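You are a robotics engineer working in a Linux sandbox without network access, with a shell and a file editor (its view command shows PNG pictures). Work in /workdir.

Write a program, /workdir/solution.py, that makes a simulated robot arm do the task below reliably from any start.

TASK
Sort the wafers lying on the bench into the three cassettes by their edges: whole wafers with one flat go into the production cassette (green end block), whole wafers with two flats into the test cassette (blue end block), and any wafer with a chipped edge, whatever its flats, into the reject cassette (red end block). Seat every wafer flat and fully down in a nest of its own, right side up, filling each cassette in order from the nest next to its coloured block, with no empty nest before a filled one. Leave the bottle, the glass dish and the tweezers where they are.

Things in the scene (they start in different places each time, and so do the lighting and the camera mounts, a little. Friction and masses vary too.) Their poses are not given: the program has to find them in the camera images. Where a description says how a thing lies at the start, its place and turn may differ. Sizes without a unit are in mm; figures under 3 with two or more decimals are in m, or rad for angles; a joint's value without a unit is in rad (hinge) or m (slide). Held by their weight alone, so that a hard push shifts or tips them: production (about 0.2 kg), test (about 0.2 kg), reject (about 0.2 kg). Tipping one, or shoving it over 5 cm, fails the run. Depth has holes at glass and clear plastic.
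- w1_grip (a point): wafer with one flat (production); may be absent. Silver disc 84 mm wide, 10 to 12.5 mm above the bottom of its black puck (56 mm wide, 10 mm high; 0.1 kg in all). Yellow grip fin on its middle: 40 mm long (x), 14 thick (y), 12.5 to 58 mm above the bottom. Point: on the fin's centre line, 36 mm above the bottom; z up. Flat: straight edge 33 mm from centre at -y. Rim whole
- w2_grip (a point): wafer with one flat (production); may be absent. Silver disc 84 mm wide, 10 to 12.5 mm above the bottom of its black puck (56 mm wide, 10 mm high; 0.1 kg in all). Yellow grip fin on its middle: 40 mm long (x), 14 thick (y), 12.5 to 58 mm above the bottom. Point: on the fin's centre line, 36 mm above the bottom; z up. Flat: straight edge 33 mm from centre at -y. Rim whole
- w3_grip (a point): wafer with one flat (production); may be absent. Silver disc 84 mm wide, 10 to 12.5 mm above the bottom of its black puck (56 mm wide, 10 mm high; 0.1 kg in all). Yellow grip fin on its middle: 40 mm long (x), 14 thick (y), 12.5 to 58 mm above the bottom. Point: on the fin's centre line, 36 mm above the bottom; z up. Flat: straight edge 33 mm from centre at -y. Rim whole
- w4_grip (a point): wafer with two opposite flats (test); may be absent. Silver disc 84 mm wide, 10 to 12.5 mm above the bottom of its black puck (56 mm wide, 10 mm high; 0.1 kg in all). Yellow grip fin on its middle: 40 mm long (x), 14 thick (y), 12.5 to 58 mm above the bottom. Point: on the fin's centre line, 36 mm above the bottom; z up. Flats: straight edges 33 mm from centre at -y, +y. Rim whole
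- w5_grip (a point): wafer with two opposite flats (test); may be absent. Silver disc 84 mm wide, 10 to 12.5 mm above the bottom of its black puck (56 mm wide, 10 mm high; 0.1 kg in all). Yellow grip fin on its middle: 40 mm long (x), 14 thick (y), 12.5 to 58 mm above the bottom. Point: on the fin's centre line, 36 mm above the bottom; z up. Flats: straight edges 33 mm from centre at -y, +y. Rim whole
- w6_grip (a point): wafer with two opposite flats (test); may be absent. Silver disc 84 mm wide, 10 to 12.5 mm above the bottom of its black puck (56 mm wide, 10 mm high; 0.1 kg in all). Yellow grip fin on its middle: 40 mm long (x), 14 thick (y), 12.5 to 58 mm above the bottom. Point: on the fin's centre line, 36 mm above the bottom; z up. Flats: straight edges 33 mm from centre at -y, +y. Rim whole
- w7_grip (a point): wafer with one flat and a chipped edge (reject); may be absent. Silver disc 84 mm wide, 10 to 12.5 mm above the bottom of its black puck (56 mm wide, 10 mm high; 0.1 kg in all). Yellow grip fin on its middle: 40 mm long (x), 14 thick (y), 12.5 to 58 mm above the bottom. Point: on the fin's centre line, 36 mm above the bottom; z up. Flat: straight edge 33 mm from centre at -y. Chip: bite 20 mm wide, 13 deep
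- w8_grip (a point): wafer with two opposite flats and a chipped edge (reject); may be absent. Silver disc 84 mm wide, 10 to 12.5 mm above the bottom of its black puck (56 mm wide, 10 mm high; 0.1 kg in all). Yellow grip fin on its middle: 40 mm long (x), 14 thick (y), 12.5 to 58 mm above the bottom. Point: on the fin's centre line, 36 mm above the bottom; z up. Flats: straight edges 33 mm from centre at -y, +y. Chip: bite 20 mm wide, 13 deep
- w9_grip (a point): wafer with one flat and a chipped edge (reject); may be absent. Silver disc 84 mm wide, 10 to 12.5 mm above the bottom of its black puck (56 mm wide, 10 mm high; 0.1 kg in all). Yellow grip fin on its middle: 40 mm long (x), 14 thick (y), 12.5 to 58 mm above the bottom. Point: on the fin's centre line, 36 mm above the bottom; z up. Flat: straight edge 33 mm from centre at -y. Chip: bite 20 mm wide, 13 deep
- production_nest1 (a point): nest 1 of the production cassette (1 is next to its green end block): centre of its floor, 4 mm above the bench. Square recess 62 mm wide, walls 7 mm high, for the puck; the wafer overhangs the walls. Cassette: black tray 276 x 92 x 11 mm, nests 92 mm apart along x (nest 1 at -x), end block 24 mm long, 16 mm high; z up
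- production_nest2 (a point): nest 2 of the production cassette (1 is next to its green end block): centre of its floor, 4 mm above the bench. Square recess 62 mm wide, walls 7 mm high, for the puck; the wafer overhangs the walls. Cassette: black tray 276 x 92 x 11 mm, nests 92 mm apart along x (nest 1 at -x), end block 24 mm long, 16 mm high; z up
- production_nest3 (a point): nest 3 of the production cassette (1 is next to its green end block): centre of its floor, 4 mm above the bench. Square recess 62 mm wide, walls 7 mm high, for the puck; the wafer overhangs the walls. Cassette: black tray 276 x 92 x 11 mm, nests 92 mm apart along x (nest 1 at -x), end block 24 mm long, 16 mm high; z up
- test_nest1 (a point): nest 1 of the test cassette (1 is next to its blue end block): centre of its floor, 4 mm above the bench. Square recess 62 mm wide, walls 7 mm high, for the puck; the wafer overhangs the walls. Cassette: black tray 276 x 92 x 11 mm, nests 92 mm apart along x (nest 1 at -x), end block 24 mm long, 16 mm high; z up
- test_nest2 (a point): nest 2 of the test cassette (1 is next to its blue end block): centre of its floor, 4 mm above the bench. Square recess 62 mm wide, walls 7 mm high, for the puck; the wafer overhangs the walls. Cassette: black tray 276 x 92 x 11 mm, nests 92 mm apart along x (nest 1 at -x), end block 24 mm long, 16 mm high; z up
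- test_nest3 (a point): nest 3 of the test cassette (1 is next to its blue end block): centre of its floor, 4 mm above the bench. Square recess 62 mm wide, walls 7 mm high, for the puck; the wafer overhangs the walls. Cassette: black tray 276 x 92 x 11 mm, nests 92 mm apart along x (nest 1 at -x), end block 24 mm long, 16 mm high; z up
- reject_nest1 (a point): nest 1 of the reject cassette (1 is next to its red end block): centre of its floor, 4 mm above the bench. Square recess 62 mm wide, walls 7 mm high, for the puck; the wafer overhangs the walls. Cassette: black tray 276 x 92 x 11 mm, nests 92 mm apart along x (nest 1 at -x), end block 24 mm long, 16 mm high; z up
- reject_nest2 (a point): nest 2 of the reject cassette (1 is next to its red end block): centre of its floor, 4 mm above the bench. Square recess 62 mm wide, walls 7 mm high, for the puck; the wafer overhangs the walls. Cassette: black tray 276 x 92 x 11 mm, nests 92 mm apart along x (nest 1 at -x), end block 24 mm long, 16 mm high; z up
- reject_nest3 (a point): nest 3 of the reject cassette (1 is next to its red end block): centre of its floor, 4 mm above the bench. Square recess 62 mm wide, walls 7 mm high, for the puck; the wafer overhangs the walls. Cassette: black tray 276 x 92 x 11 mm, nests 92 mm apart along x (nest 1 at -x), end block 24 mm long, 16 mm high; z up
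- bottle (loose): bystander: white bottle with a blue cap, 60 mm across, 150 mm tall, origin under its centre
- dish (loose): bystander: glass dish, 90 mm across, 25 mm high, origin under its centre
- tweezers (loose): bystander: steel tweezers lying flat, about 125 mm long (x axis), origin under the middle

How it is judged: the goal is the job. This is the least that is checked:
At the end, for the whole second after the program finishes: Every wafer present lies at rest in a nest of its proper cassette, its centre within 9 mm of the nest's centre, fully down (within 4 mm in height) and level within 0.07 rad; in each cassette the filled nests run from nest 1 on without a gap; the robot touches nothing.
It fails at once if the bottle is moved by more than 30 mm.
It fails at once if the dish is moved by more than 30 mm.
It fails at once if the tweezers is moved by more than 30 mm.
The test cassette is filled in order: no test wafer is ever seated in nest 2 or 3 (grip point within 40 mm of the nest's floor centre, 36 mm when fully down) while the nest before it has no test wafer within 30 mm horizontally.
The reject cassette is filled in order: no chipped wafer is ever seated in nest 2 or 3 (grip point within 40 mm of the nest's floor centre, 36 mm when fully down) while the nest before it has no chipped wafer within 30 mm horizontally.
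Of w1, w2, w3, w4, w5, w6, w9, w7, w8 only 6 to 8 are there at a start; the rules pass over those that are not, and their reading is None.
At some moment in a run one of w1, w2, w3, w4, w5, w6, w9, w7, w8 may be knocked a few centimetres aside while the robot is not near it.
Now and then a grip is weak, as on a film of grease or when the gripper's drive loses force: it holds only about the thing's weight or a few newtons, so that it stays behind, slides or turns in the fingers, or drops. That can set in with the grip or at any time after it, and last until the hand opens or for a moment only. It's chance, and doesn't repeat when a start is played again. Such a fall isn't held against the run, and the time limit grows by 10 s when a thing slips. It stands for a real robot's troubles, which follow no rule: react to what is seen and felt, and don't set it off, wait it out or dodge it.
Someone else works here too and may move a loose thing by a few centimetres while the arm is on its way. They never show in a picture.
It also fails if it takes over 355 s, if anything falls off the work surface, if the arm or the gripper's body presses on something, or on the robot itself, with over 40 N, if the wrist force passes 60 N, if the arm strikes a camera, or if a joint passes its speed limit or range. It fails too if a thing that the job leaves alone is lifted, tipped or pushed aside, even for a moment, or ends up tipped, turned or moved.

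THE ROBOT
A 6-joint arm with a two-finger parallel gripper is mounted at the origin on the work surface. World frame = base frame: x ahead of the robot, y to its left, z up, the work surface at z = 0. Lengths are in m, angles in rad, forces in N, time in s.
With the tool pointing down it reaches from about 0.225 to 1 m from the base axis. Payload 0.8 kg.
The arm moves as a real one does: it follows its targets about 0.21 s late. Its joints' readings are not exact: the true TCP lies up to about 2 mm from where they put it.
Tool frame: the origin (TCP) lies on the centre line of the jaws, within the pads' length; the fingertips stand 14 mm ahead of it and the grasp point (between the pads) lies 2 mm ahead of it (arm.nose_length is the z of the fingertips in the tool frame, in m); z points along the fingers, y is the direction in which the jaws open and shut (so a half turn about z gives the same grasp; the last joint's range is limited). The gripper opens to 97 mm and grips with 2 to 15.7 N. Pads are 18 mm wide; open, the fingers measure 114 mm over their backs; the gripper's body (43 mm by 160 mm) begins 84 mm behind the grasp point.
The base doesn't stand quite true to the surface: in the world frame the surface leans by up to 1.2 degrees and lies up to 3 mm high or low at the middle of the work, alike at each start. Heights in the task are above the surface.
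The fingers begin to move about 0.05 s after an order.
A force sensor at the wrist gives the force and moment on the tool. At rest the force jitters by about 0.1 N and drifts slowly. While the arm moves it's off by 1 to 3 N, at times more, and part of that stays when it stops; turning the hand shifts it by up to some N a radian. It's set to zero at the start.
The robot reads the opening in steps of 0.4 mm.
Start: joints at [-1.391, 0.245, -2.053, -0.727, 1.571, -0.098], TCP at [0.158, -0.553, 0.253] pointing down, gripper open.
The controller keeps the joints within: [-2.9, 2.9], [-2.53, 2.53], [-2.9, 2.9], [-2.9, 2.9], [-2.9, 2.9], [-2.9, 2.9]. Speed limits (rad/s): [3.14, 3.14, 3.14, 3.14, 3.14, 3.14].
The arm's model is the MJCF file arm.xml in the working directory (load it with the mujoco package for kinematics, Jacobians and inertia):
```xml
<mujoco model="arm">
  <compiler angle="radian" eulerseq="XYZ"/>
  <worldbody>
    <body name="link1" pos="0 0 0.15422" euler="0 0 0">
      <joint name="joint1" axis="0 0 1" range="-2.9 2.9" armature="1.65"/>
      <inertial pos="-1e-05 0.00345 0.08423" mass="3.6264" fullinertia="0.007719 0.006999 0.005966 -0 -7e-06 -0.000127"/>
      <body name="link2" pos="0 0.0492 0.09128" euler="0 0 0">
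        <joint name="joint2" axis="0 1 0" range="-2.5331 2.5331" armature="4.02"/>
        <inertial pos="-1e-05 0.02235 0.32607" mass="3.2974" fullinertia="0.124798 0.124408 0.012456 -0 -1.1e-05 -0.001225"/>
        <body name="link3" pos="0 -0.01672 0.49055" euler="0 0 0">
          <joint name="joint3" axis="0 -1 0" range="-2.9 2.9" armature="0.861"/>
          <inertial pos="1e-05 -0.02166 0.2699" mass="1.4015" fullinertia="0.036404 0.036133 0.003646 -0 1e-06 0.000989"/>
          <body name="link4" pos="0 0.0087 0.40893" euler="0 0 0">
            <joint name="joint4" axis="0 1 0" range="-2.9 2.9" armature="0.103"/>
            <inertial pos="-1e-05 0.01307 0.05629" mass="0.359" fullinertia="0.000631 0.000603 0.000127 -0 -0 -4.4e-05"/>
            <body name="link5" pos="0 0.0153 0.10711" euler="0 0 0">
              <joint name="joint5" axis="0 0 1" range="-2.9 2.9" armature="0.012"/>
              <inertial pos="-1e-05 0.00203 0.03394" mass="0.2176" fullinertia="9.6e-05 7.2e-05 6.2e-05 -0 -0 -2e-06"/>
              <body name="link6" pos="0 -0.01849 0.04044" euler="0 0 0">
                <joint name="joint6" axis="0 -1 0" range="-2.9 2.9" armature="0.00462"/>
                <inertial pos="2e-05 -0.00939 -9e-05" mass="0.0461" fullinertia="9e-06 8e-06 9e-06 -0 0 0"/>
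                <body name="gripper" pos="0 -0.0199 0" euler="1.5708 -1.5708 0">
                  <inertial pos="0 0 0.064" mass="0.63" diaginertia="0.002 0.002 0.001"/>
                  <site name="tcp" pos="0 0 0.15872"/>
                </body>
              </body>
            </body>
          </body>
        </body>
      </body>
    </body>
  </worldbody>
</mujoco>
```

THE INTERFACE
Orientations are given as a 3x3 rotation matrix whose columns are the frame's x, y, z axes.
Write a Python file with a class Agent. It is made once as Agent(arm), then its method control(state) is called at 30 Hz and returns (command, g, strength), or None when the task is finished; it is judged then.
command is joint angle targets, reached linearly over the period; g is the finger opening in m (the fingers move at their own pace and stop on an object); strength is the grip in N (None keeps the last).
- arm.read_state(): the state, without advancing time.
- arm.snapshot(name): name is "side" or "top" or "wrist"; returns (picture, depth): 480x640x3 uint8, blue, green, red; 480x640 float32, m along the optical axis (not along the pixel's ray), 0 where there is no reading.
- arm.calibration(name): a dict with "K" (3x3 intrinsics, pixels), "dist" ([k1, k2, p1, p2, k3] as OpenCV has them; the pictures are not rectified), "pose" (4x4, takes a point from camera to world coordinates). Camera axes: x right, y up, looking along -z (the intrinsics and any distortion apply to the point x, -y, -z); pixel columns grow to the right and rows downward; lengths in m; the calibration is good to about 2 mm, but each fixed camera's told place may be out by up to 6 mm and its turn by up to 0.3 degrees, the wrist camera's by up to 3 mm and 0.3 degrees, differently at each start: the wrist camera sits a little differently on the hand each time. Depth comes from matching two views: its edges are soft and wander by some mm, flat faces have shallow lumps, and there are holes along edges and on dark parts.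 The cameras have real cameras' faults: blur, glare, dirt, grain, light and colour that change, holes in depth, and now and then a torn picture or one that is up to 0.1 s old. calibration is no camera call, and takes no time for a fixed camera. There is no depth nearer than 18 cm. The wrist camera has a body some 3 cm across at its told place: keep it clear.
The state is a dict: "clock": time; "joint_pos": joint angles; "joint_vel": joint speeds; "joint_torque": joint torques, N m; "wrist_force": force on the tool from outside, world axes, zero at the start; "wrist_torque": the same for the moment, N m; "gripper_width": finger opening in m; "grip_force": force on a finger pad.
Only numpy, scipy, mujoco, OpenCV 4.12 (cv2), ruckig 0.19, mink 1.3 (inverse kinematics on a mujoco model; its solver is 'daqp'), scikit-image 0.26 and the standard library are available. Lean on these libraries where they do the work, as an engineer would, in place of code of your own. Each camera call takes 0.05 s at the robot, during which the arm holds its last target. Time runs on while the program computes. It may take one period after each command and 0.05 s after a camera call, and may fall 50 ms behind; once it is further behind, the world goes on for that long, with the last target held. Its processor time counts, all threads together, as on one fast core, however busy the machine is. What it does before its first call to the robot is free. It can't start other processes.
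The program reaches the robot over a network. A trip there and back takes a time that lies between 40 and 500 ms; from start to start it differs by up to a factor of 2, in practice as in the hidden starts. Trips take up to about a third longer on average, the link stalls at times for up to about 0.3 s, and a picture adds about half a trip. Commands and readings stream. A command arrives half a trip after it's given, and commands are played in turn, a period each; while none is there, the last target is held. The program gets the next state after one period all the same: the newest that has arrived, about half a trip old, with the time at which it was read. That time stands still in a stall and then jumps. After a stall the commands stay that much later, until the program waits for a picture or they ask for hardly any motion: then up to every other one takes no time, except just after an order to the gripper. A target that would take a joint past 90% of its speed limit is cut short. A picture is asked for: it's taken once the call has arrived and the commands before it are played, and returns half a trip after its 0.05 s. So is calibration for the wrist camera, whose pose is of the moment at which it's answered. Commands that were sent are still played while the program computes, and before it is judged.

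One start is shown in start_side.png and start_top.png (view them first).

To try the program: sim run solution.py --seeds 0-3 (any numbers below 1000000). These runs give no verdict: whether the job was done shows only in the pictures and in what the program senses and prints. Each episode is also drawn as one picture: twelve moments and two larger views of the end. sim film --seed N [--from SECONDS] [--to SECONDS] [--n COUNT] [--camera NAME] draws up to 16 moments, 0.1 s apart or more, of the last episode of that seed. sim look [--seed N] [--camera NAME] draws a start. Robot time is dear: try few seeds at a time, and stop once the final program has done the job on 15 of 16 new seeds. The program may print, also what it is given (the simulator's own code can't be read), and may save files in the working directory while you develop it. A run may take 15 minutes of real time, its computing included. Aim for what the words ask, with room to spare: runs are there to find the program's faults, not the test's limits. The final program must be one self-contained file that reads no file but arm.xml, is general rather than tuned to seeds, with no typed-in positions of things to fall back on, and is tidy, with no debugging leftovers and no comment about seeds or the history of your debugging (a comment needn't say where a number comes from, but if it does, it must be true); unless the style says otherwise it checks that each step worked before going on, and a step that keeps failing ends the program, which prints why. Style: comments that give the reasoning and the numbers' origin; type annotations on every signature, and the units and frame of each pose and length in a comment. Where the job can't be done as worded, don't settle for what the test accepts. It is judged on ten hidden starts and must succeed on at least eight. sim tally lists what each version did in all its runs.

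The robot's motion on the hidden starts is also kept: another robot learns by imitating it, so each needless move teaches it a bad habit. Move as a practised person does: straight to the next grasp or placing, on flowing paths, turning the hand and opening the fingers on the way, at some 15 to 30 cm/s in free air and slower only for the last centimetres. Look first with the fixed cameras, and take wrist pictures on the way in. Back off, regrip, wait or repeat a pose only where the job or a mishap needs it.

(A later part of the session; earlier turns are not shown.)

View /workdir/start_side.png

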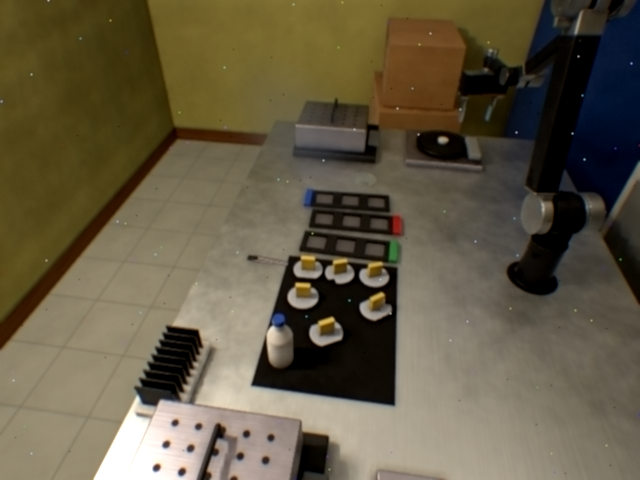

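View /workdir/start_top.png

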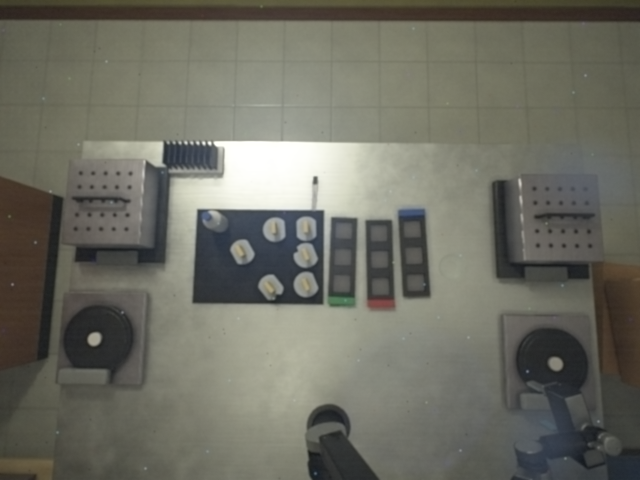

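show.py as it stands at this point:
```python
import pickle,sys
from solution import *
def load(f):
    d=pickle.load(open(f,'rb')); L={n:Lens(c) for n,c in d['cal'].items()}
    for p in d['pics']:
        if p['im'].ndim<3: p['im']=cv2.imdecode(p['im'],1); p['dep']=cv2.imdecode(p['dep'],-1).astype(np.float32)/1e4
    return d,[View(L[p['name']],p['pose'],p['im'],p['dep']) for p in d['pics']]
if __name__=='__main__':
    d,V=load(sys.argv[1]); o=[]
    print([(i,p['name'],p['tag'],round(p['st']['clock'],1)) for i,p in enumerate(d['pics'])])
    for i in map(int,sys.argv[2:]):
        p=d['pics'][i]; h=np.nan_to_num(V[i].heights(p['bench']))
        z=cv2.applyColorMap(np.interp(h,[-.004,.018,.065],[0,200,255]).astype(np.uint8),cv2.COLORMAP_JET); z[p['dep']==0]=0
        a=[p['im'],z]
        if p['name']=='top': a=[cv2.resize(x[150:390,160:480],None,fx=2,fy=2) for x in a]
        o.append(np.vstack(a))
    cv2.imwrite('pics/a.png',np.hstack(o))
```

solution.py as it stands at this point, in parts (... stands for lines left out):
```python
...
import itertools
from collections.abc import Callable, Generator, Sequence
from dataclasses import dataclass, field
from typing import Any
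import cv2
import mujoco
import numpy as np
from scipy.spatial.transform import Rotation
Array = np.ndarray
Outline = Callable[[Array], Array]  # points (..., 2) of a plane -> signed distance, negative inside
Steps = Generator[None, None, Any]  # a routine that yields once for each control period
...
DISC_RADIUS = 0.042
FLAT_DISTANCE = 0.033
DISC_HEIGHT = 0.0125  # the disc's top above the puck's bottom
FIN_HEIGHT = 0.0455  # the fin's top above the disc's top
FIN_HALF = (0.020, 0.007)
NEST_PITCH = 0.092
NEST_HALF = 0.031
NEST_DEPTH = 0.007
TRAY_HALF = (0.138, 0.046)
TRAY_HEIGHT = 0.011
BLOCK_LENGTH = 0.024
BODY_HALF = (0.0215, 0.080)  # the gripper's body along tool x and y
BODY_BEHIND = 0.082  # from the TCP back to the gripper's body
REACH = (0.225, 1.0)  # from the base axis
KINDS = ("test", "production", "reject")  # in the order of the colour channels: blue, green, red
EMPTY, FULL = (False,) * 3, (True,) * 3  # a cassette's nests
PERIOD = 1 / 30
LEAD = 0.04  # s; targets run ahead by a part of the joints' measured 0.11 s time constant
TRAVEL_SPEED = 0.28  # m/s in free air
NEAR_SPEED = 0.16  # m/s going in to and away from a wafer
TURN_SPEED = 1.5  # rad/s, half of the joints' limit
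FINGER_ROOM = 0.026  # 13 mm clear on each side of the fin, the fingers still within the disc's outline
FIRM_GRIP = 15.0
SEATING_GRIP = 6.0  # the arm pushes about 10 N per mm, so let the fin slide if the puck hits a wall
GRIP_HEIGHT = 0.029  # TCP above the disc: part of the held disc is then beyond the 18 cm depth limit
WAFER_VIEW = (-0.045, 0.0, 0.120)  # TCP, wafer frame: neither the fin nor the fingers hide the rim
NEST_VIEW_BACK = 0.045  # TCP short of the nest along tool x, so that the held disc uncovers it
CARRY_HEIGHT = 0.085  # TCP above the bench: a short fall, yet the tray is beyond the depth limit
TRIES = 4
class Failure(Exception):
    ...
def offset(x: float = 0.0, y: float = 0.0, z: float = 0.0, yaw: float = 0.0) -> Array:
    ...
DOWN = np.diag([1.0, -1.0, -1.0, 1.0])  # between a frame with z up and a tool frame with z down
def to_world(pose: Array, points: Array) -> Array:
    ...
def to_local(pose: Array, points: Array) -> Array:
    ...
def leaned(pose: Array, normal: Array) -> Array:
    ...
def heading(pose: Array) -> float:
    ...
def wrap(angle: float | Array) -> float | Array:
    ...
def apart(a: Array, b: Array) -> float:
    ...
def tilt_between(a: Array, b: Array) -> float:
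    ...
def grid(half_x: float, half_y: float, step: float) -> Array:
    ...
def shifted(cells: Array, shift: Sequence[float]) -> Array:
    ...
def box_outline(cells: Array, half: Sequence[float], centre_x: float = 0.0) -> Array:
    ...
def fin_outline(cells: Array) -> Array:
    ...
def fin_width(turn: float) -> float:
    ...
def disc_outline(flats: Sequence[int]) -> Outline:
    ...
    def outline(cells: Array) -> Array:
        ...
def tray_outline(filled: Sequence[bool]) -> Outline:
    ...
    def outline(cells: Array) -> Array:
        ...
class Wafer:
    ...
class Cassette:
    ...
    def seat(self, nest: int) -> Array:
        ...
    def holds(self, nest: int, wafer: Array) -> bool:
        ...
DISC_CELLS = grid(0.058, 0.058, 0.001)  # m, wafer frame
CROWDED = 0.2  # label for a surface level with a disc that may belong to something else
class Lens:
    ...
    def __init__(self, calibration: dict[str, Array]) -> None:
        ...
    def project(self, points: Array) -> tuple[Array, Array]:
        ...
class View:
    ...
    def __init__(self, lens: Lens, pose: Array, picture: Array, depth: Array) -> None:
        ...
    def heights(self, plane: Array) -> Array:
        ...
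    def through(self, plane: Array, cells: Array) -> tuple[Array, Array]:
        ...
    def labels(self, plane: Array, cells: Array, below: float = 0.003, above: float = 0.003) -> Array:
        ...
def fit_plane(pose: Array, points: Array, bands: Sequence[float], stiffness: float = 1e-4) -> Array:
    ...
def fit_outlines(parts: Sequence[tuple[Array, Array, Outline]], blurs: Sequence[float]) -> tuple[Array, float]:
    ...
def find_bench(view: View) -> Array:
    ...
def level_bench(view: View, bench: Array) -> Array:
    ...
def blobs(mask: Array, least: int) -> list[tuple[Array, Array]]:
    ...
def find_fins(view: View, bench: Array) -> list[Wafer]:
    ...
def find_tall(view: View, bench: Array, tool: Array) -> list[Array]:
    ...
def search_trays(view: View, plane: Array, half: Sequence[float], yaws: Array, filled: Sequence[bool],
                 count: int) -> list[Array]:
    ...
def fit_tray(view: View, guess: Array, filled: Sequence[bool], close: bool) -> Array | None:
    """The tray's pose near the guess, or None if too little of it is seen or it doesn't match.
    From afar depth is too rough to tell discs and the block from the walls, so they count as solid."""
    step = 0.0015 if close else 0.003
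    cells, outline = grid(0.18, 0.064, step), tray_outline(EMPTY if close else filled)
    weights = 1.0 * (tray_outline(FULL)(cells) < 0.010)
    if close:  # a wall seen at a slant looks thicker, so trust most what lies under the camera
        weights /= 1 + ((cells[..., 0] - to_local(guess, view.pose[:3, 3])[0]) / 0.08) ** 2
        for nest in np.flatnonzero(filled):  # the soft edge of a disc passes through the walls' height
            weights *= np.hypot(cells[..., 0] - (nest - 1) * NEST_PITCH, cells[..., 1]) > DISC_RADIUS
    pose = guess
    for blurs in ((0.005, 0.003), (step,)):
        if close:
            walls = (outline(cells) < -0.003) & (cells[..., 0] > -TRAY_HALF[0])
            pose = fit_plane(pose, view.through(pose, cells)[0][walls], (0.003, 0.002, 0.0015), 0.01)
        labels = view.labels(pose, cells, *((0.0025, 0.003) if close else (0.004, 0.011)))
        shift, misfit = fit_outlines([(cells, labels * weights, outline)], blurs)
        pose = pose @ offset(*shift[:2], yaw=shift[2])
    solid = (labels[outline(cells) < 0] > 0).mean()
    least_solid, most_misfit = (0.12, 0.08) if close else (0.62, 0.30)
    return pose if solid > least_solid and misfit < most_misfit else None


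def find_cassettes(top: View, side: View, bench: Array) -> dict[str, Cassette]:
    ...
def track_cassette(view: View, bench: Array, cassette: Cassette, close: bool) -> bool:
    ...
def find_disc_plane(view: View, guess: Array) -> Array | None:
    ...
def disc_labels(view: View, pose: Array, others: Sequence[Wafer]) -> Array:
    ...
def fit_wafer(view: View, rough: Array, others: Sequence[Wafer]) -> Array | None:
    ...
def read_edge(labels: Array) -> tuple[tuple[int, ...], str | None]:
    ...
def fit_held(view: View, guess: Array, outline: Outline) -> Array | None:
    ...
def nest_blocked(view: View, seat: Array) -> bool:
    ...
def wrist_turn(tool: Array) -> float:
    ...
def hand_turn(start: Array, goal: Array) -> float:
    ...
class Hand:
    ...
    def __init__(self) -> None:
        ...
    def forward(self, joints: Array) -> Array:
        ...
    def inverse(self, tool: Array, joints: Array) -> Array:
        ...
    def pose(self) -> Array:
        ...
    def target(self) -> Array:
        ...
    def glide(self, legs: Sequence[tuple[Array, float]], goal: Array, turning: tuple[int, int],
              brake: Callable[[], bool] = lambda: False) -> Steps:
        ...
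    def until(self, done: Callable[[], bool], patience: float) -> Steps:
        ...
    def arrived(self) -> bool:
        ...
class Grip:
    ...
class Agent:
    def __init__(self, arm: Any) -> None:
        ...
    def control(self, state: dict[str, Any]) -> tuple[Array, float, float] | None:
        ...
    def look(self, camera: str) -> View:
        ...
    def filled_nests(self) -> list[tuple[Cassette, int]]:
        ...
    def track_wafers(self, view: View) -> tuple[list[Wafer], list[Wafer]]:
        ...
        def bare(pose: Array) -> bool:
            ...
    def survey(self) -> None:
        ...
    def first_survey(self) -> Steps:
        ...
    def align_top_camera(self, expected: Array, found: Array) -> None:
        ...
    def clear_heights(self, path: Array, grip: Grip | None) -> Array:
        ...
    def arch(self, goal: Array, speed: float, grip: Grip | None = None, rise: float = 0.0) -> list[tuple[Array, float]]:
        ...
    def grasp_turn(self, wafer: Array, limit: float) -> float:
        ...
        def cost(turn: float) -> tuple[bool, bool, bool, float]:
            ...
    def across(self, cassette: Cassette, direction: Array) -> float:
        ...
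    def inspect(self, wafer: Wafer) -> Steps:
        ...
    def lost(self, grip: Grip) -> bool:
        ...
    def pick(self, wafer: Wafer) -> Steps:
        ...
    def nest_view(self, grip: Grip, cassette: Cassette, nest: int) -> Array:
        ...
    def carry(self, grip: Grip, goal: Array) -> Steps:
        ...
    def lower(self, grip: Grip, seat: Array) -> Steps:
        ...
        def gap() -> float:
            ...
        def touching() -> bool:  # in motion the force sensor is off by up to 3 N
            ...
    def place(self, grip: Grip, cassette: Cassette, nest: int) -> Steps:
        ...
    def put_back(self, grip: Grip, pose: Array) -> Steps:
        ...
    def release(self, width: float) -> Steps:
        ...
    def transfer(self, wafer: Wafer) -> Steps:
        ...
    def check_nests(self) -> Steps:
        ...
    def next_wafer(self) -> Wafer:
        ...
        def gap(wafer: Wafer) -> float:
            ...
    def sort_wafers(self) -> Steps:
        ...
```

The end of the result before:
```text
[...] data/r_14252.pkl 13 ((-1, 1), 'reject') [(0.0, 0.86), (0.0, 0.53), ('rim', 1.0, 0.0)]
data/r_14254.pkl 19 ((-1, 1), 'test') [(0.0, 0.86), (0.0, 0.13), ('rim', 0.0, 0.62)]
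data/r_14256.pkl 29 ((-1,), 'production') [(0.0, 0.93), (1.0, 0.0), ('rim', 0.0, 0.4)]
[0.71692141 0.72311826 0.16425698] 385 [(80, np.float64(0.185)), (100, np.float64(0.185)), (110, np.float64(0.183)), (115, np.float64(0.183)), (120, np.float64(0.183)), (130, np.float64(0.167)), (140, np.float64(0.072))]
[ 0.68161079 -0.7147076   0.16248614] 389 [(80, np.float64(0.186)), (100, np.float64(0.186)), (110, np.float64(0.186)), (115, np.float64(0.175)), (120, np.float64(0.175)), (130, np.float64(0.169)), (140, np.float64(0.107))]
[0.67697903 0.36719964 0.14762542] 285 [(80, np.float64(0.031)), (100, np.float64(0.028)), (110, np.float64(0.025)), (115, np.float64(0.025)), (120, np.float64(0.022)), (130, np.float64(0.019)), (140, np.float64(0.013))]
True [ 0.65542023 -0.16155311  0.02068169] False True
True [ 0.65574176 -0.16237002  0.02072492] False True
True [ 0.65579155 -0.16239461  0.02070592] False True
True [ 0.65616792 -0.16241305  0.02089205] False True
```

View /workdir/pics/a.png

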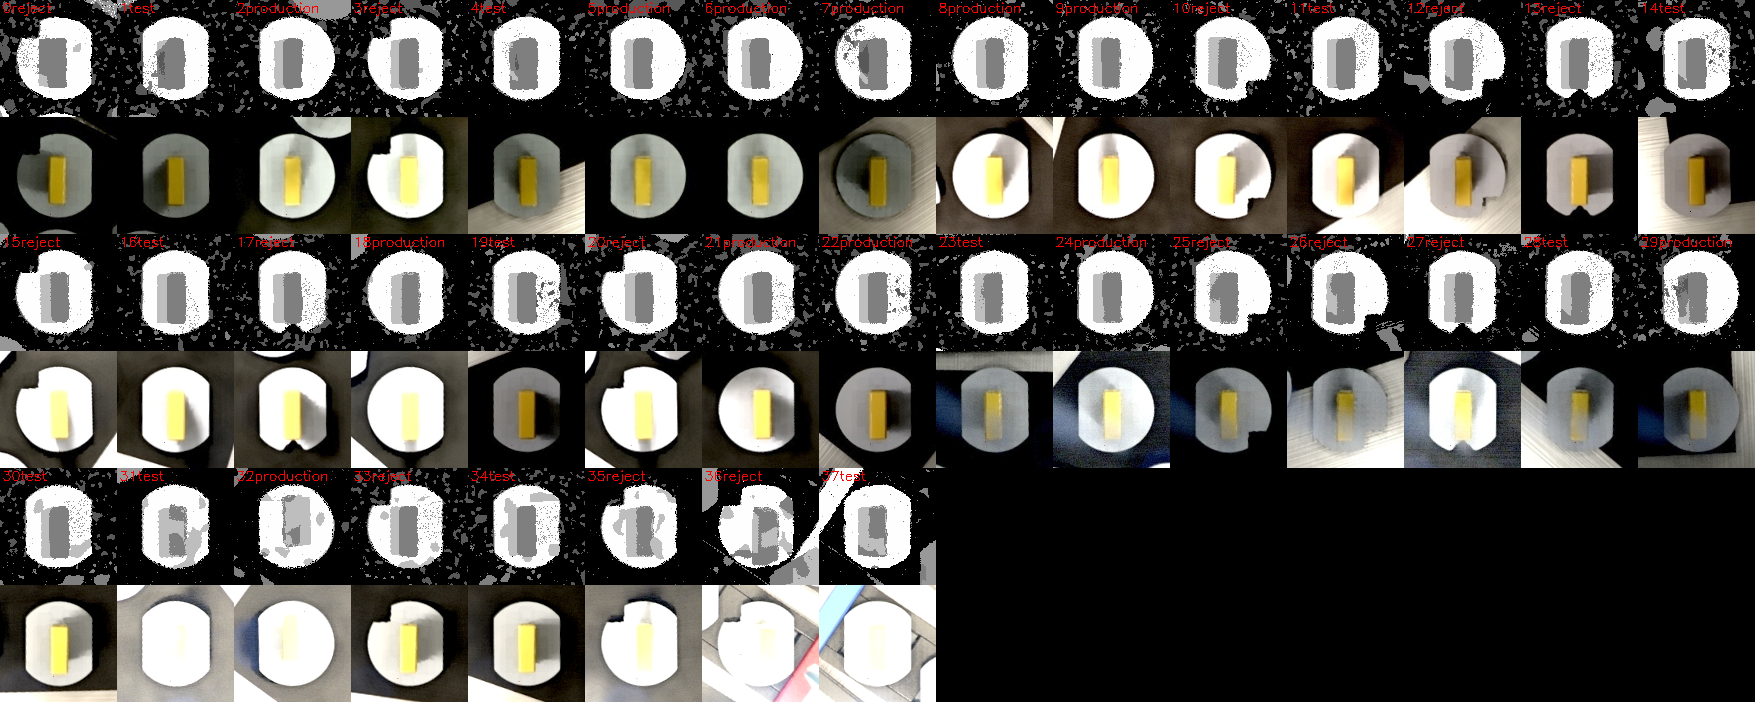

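```bash
cd /workdir; sed -i 's/(0.12, 0.08) if close/(0.12, 0.14) if close/' solution.py; cat solution.py devtail.py > dev.py; sim run dev.py --seeds 12,17,28,35
```

```text
seed 12: ran (290.56 s, 1.07 s of it while the program computed)
  peaks (forces smoothed over 0.04 s; joint_speed as a share of its limit): {'wrist_N': 7.25, 'joint_speed': 0.33}; upsets: ['w2 knocked at 16.7 s']
  printed:
    4.7 insp True test (-1, 1) [436.1  68.4  18.2] moved 5 tilt 0.006 loose 6 
       RETRY place
       RETRY place
    A test wafer won't go into its nest.
       RETRY place
    21.2 insp True test (-1, 1) [436.9  68.7  18.4] moved 1 tilt 0.003 loose 6 
       RETRY place
       RETRY place
    A test wafer won't go into its nest.
       RETRY place
    38.0 insp True test (-1, 1) [437.9  68.7  18.3] moved 1 tilt 0.005 loose 6 
       RETRY place
       RETRY place
    A test wafer won't go into its nest.
       RETRY place
    54.4 insp True test (-1, 1) [438.7  68.9  18.3] moved 1 tilt 0.006 loose 6 
       RETRY place
       RETRY place
    A test wafer won't go into its nest.
       RETRY place
    71.1 insp True test (-1, 1) [439.2  68.9  18.2] moved 1 tilt 0.003 loose 6 
       RETRY place
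       RETRY place
    A test wafer won't go into its nest.
       RETRY place
    87.6 insp True test (-1, 1) [440.   69.2  18.4] moved 1 tilt 0.001 loose 6 
       RETRY place
       RETRY place
    A test wafer won't go into its nest.
       RETRY place
    104.2 insp True test (-1, 1) [440.8  69.7  18.4] moved 1 tilt 0.003 loose 6 
       RETRY place
       RETRY place
    A test wafer won't go into its nest.
       RETRY place
    120.8 insp True test (-1, 1) [441.6  69.9  18.3] moved 1 tilt 0.002 loose 6 
       RETRY place
       RETRY place
    A test wafer won't go into its nest.
       RETRY place
    137.2 insp True test (-1, 1) [442.5  69.8  18.3] moved 1 tilt 0.003 loose 6 
       RETRY place
       RETRY place
    A test wafer won't go into its nest.
       RETRY place
    153.7 insp True test (-1, 1) [443.1  70.4  18.2] moved 1 tilt 0.003 loose 6 
       RETRY place
       RETRY place
    A test wafer won't go into its nest.
       RETRY place
    170.1 insp True test (-1, 1) [444.1  70.5  18.2] moved 1 tilt 0.001 loose 6 
       RETRY place
       RETRY place
    A test wafer won't go into its nest.
       RETRY place
    186.5 insp True test (-1, 1) [444.8  70.8  18.3] moved 1 tilt 0.005 loose 6 
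       lower True held [-2.1 -1.6 54.2] d [-2.5 -1.6 24.3] pitch 0.005 entry [-0.5 -0.2  6.3] end [-0.1 -0.1  1.8] F [-0.6  0.7 -1.8]
    194.7 insp True reject (-1, 1) [552.6  97.1  16.4] moved 4 tilt 0.002 loose 5 
       RETRY place
       RETRY place
    A reject wafer won't go into its nest.
       RETRY place
     | 0 [-0.6 -0.1  0. ] 0.001 213.0 insp True reject (-1, 1) [553.8  97.1  16.3] moved 3 tilt 0.002 loose 5 
       RETRY place
       RETRY place
    A reject wafer won't go into its nest.
       RETRY place
    228.5 insp True reject (-1, 1) [555.9  96.8  16.5] moved 2 tilt 0.003 loose 5 
       RETRY place
       RETRY place
    A reject wafer won't go into its nest.
       RETRY place
    243.9 insp True reject (-1, 1) [557.3  96.5  16.5] moved 2 tilt 0.003 loose 5 
       RETRY place
       RETRY place
    A reject wafer won't go into its nest.
       RETRY place
    259.4 insp True reject (-1, 1) [558.8  96.   16.5] moved 2 tilt 0.001 loose 5 
       RETRY place
       RETRY place
    A reject wafer won't go into its nest.
       RETRY place
    274.7 insp True reject (-1, 1) [560.2  96.1  16.4] moved 1 tilt 0.002 loose 5 
       RETRY place
       RETRY place
    A reject wafer won't go into its nest.
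       RETRY place
    Giving up: 1 of 6 wafers are seated; the rest won't stay in the fingers or in a nest.
    data/r_24455.pkl
seed 17: ran (304.62 s, 1.05 s of it while the program computed)
  peaks (forces smoothed over 0.04 s; joint_speed as a share of its limit): {'wrist_N': 7.38, 'joint_speed': 0.61}; upsets: ['w6 knocked at 44.2 s']
  printed:
    5.0 insp True production (-1,) [703.4  81.6  13.7] moved 14 tilt 0.002 loose 7 
       RETRY place
       RETRY place
    A production wafer won't go into its nest.
       RETRY place
    20.9 insp True production (-1,) [703.7  81.8  14.1] moved 0 tilt 0.002 loose 7 
       RETRY place
       RETRY place
    A production wafer won't go into its nest.
       RETRY place
    36.5 insp True production (-1,) [703.7  82.   14. ] moved 0 tilt 0.002 loose 7 
       lower True held [-0.1 -0.9 33.8] d [-0.3 -0.9  4.2] pitch -0.000 entry [0.1 0.2 7.1] end [0.  0.1 1.6] F [ 0.8  0.1 -0.5]
    45.0 insp True test (-1, 1) [577.8  83.6  15.7] moved 6 tilt 0.003 loose 6 
       RETRY place
       RETRY place
    A test wafer won't go into its nest.
       RETRY place
     | 0 [-0.5  0.3 -0.1] 0.004 64.0 insp True test (-1, 1) [578.5  84.7  15.7] moved 17 tilt 0.002 loose 6 
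       RETRY place
       RETRY place
    A test wafer won't go into its nest.
       RETRY place
    80.0 insp True test (-1, 1) [578.5  85.1  15.8] moved 0 tilt 0.004 loose 6 
       RETRY place
       RETRY place
    A test wafer won't go into its nest.
       RETRY place
    96.1 insp True test (-1, 1) [578.2  85.5  15.8] moved 1 tilt 0.004 loose 6 
       RETRY place
       RETRY place
    A test wafer won't go into its nest.
       RETRY place
    112.0 insp True test (-1, 1) [578.   86.2  15.9] moved 1 tilt 0.004 loose 6 
       RETRY place
       RETRY place
    A test wafer won't go into its nest.
       RETRY place
    128.0 insp True test (-1, 1) [577.9  87.3  15.9] moved 1 tilt 0.003 loose 6 
       lower True held [ 0.2 -0.2 31.7] d [ 0.3 -0.2  2.2] pitch -0.012 entry [ 0.6 -0.5  7.4] end [ 0.1 -0.2  1.5] F [ 0.1 -0.2 -1. ]
    136.7 insp True test (-1, 1) [419.5  66.9  17.9] moved 3 tilt 0.001 loose 5 
       RETRY place
       RETRY place
    A test wafer won't go into its nest.
       RETRY place
     | 0 [0.3 0.2 0. ] 0.002 156.8 insp True test (-1, 1) [420.   66.9  18. ] moved 2 tilt 0.001 loose 5 
       RETRY place
       RETRY place
    A test wafer won't go into its nest.
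       RETRY place
    173.4 insp True test (-1, 1) [420.1  67.3  18.1] moved 0 tilt 0.002 loose 5 
       RETRY place
       RETRY place
    A test wafer won't go into its nest.
       RETRY place
    189.7 insp True test (-1, 1) [420.2  67.8  18. ] moved 0 tilt 0.003 loose 5 
       RETRY place
       RETRY place
    A test wafer won't go into its nest.
       RETRY place
    206.3 insp True test (-1, 1) [420.7  68.2  18.1] moved 1 tilt 0.002 loose 5 
       RETRY place
       RETRY place
    A test wafer won't go into its nest.
       RETRY place
    222.5 insp True test (-1, 1) [420.9  68.6  18. ] moved 0 tilt 0.005 loose 5 
       RETRY place
       RETRY place
    A test wafer won't go into its nest.
       RETRY place
    238.8 insp True test (-1, 1) [421.   68.9  18. ] moved 0 tilt 0.004 loose 5 
       RETRY place
       RETRY place
    A test wafer won't go into its nest.
       RETRY place
    255.2 insp True test (-1, 1) [421.5  69.3  18. ] moved 1 tilt 0.002 loose 5 
       RETRY place
       RETRY place
    A test wafer won't go into its nest.
       RETRY place
    271.5 insp True test (-1, 1) [422.6  68.9  17.9] moved 1 tilt 0.004 loose 5 
       RETRY place
       RETRY place
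    A test wafer won't go into its nest.
       RETRY place
    288.0 insp True test (-1, 1) [422.9  68.9  17.9] moved 0 tilt 0.001 loose 5 
       RETRY place
       RETRY place
    A test wafer won't go into its nest.
       RETRY place
    Giving up: 2 of 7 wafers are seated; the rest won't stay in the fingers or in a nest.
    data/r_24451.pkl
seed 28: ran (302.9 s, 1.01 s of it while the program computed)
  peaks (forces smoothed over 0.04 s; joint_speed as a share of its limit): {'wrist_N': 3.85, 'joint_speed': 0.25}; upsets: ['w6 knocked at 33.1 s']
  printed:
    4.9 insp True test (-1, 1) [621.4  73.2  12.2] moved 11 tilt 0.006 loose 7 
       RETRY place
       RETRY place
    A test wafer won't go into its nest.
       RETRY place
    21.3 insp True test (-1, 1) [622.   73.5  12.4] moved 1 tilt 0.003 loose 7 
       RETRY place
       RETRY place
    A test wafer won't go into its nest.
       RETRY place
    37.5 insp True test (-1, 1) [622.9  73.9  12.3] moved 1 tilt 0.007 loose 7 
       RETRY place
       RETRY place
    A test wafer won't go into its nest.
       RETRY place
    53.9 insp True test (-1, 1) [623.7  73.8  12.3] moved 1 tilt 0.003 loose 7 
    A test wafer slipped from the fingers.
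    58.8 insp True test (-1, 1) [626.2  55.5  12.4] moved 1 tilt 0.005 loose 7 
       RETRY place
       RETRY place
    A test wafer won't go into its nest.
       RETRY place
    75.0 insp True test (-1, 1) [626.8  56.   12.4] moved 1 tilt 0.005 loose 7 
       RETRY place
       RETRY place
    A test wafer won't go into its nest.
       RETRY place
    91.1 insp True test (-1, 1) [627.6  55.6  12.5] moved 1 tilt 0.005 loose 7 
       RETRY place
       RETRY place
    A test wafer won't go into its nest.
       RETRY place
    107.3 insp True test (-1, 1) [628.3  56.6  12.4] moved 1 tilt 0.005 loose 7 
       RETRY place
       RETRY place
    A test wafer won't go into its nest.
       RETRY place
    123.6 insp True test (-1, 1) [629.3  56.9  12.4] moved 1 tilt 0.004 loose 7 
       RETRY place
       RETRY place
    A test wafer won't go into its nest.
       RETRY place
    139.7 insp True test (-1, 1) [629.9  57.5  12.3] moved 1 tilt 0.008 loose 7 
       RETRY place
       RETRY place
    A test wafer won't go into its nest.
       RETRY place
    156.0 insp True test (-1, 1) [630.5  58.2  12.4] moved 1 tilt 0.003 loose 7 
       RETRY place
       RETRY place
    A test wafer won't go into its nest.
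       RETRY place
    172.2 insp True test (-1, 1) [631.1  58.6  12.4] moved 1 tilt 0.004 loose 7 
       RETRY place
       RETRY place
    A test wafer won't go into its nest.
       RETRY place
    188.7 insp True test (-1, 1) [631.7  59.1  12.3] moved 1 tilt 0.003 loose 7 
       RETRY place
       RETRY place
    A test wafer won't go into its nest.
       RETRY place
    204.8 insp True test (-1, 1) [632.9  58.8  12.4] moved 1 tilt 0.002 loose 7 
       RETRY place
       RETRY place
    A test wafer won't go into its nest.
       RETRY place
    221.3 insp True test (-1, 1) [633.5  59.1  12.3] moved 1 tilt 0.005 loose 7 
       RETRY place
       RETRY place
    A test wafer won't go into its nest.
       RETRY place
    237.4 insp True test (-1, 1) [634.2  59.6  12.3] moved 1 tilt 0.004 loose 7 
       RETRY place
       RETRY place
    A test wafer won't go into its nest.
       RETRY place
    253.6 insp True test (-1, 1) [635.   59.9  12.3] moved 1 tilt 0.003 loose 7 
       RETRY place
       RETRY place
    A test wafer won't go into its nest.
       RETRY place
    269.7 insp True test (-1, 1) [635.7  60.1  12.2] moved 1 tilt 0.005 loose 7 
       RETRY place
       RETRY place
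    A test wafer won't go into its nest.
       RETRY place
    286.3 insp True test (-1, 1) [636.3  59.9  12.3] moved 1 tilt 0.005 loose 7 
       RETRY place
       RETRY place
    A test wafer won't go into its nest.
       RETRY place
    Giving up: 0 of 7 wafers are seated; the rest won't stay in the fingers or in a nest.
    data/r_24453.pkl
seed 35: ran (337.01 s, 0.96 s of it while the program computed)
  peaks (forces smoothed over 0.04 s; joint_speed as a share of its limit): {'wrist_N': 15.36, 'joint_speed': 0.6}; upsets: ['w1 was moved 22 mm at 3.5 s']
  printed:
    4.5 insp True test (-1, 1) [466.   90.7  13. ] moved 4 tilt 0.004 loose 7 
       RETRY place
       RETRY place
    A test wafer won't go into its nest.
       RETRY place
    19.6 insp True test (-1, 1) [465.7  91.7  13.1] moved 1 tilt 0.005 loose 7 
       RETRY place
       lower True held [ 0.6 -0.2 32.4] d [ 0.1 -0.1  2.7] pitch 0.000 entry [ 0.3 -0.4  7.1] end [0.1 0.  1.7] F [ 0.1 -0.2 -1.2]
    29.4 insp True reject (-1,) [591.6 131.7  10.7] moved 6 tilt 0.005 loose 6 
       RETRY place
       RETRY place
    A reject wafer won't go into its nest.
       RETRY place
     | 0 [-0.6 -0.3 -0.1] 0.0 49.2 insp True reject (-1,) [592.  133.4  10.8] moved 1 tilt 0.006 loose 6 
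       RETRY place
       lower False held [-0.5  0.4 29.5] d [ 0.  -0.2  0. ] pitch -0.013 entry [-0.1  0.5  6.9] end [0.  0.3 5. ] F [-1.6  1.2 11.1]
       RETRY place
       lower True held [-1.   0.4 32. ] d [-0.6 -0.   2.5] pitch -0.011 entry [-0.3  0.9  7.5] end [-0.2  0.1  1.7] F [ 0.4 -0.1 -1. ]
    63.7 insp True production (-1,) [514.  183.1  11.3] moved 1 tilt 0.005 loose 5 
       RETRY place
       RETRY place
    A production wafer won't go into its nest.
       RETRY place
     | 0 [ 0.6  0.9 -0.1] 0.002 85.3 insp True production (-1,) [515.2 183.2  11.3] moved 3 tilt 0.001 loose 5 
       RETRY place
       RETRY place
    A production wafer won't go into its nest.
       RETRY place
    103.6 insp True production (-1,) [515.8 184.1  11.2] moved 1 tilt 0.003 loose 5 
       RETRY place
       RETRY place
    A production wafer won't go into its nest.
       RETRY place
    121.3 insp True production (-1,) [516.6 184.5  11.4] moved 1 tilt 0.002 loose 5 
       RETRY place
       RETRY place
    A production wafer won't go into its nest.
       RETRY place
    139.1 insp True production (-1,) [517.5 184.9  11.5] moved 1 tilt 0.005 loose 5 
       RETRY place
       RETRY place
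    A production wafer won't go into its nest.
       RETRY place
    157.3 insp True production (-1,) [518.1 186.5  11.3] moved 2 tilt 0.003 loose 5 
       RETRY place
       RETRY place
    A production wafer won't go into its nest.
       RETRY place
    175.3 insp True production (-1,) [519.  187.2  11.3] moved 1 tilt 0.002 loose 5 
       RETRY place
       RETRY place
    A production wafer won't go into its nest.
       RETRY place
    193.2 insp True production (-1,) [519.9 187.6  11.2] moved 1 tilt 0.003 loose 5 
       RETRY place
       RETRY place
    A production wafer won't go into its nest.
       RETRY place
    211.1 insp True production (-1,) [520.7 188.5  11.3] moved 1 tilt 0.003 loose 5 
       RETRY place
       RETRY place
    A production wafer won't go into its nest.
       RETRY place
    229.3 insp True production (-1,) [521.2 189.5  11.3] moved 1 tilt 0.002 loose 5 
       RETRY place
       RETRY place
    A production wafer won't go into its nest.
       RETRY place
    247.2 insp True production (-1,) [522.2 190.   11.3] moved 1 tilt 0.006 loose 5 
       RETRY place
       RETRY place
    A production wafer won't go into its nest.
       RETRY place
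    265.0 insp True production (-1,) [523.  191.   11.2] moved 1 tilt 0.003 loose 5 
       RETRY place
       RETRY place
    A production wafer won't go into its nest.
       RETRY place
    283.0 insp True production (-1,) [524.  191.4  11.2] moved 1 tilt 0.003 loose 5 
       RETRY place
       RETRY place
    A production wafer won't go into its nest.
       RETRY place
    301.2 insp True production (-1,) [524.6 191.8  11.2] moved 1 tilt 0.002 loose 5 
       RETRY place
       RETRY place
    A production wafer won't go into its nest.
       RETRY place
    319.0 insp True production (-1,) [525.5 192.1  11.2] moved 1 tilt 0.003 loose 5 
       RETRY place
       RETRY place
    A production wafer won't go into its nest.
       RETRY place
    Giving up: 2 of 7 wafers are seated; the rest won't stay in the fingers or in a nest.
    data/r_24454.pkl
seed 12 drawn, picture: /workdir/pics/film_15_12.png
seed 17 drawn, picture: /workdir/pics/film_15_17.png
seed 28 drawn, picture: /workdir/pics/film_15_28.png
seed 35 drawn, picture: /workdir/pics/film_15_35.png
4 run
```

```bash
cd /workdir; cat > an10.py <<'E'
from show import *
np.set_printoptions(precision=1,suppress=True,linewidth=200)
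for f in sys.argv[1:]:
    d,V=load(f); n=0
    for i,(v,p) in enumerate(zip(V,d['pics'])):
        if p['name']=='wrist' and p['tag']=='place' and n<4:
            n+=1
            c=Cassette(*min(p['cas'].values(),key=lambda c:box_outline(to_local(c[0],(p['tcp']@offset(x=.045))[:3,3]),TRAY_HALF)))
            h=fit_held(v,p['tcp']@offset(z=.0297)@DOWN,disc_outline((-1,1))); ok=track_cassette(v,p['bench'],c,True); s=c.seat(c.filled.index(False))
            print(f,i,h is not None,ok,nest_blocked(v,s),(v.labels(s, grid(0.026, 0.026, 0.002), below=0.007, above=0.012) > 0).mean(),to_local(s,p['tcp'][:3,3])*1e3)
E
python an10.py data/r_24453.pkl data/r_24455.pkl data/r_14251.pkl; sed -n '/^def fit_held/,/^# ---/p' solution.py
```

```text
data/r_24453.pkl 1 True True False 0.0 [-15.1 -40.6  68.8]
data/r_24453.pkl 2 True True False 0.0 [ -5.6 -13.3  79.2]
data/r_24453.pkl 3 True True False 0.0 [ -4.3 -14.4  87.8]
data/r_24453.pkl 6 True True False 0.0 [-15.  -40.6  68.9]
data/r_24455.pkl 1 True True False 0.0 [-16.7 -41.6  68.8]
data/r_24455.pkl 2 True True False 0.0 [ -5.5 -13.5  77.4]
data/r_24455.pkl 3 True True False 0.0 [ -6.1 -13.   88. ]
data/r_24455.pkl 6 True True False 0.0 [-17.2 -41.9  68.9]
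data/r_14251.pkl 3 True True False 0.0 [-15.3  52.6  68.7]
data/r_14251.pkl 6 True True False 0.0 [-17.2 -43.3  68.4]
data/r_14251.pkl 9 True True False 0.0 [-31.2  38.9  69.6]
data/r_14251.pkl 12 True True False 0.0 [-24.1  42.7  70.5]
def fit_held(view: View, guess: Array, outline: Outline) -> Array | None:
    """Pose of the wafer in the fingers, or None if it isn't seen. Only the disc's far corner is
    beyond the depth limit, and gives its height and pitch; the rest is a hole in depth, whose
    outline is true on the picture's right (wafer -y): on the left the stereo shadow widens it."""
    cells = grid(0.06, 0.055, 0.001)
    corner = (disc_outline((-1, 1))(cells) < -0.002) & (cells[..., 1] < -0.012)
    points = view.through(guess, cells)[0][corner]
    points = points[(points[:, 2] > -0.028) & (points[:, 2] < 0.016)]  # as far as the fin can slide
    pose = guess
    if len(points) > 40:
        level = np.percentile(points[:, 2], 60)
        plane = fit_plane(offset(z=level), points - [0, 0, level], (0.004, 0.002), 0.004)
        centre = points[abs(to_local(plane, points)[:, 2]) < 0.004].mean(axis=0)
        normal = plane[:3, 2] * [1, 0, 1]  # the pads allow no roll
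        pose = guess @ leaned(offset(z=centre[2] + centre[0] * normal[0]), normal / np.linalg.norm(normal))
    rise = view.through(pose, cells)[0][..., 2]
    labels = np.where(rise < -0.004, -1.0, 0.5) * ((cells[..., 1] < 0.004) & (cells[..., 0] > -0.012))
    shift, misfit = fit_outlines([(cells, labels, outline)], (0.003, 0.001, 0.0006))
    # The camera sees the near edge's 2.5 mm thickness at about 10 degrees, which adds 0.5 mm to the outline.
    return pose @ offset(shift[0] - 0.0005, shift[1]) if misfit < 0.2 else None


def nest_blocked(view: View, seat: Array) -> bool:
    """Whether something is seen to lie in or over the nest with this seat pose."""
    return (view.labels(seat, grid(0.026, 0.026, 0.002), below=0.007, above=0.012) > 0).mean() > 0.1


# ------------------------------------------------------------------------------------ motion
```

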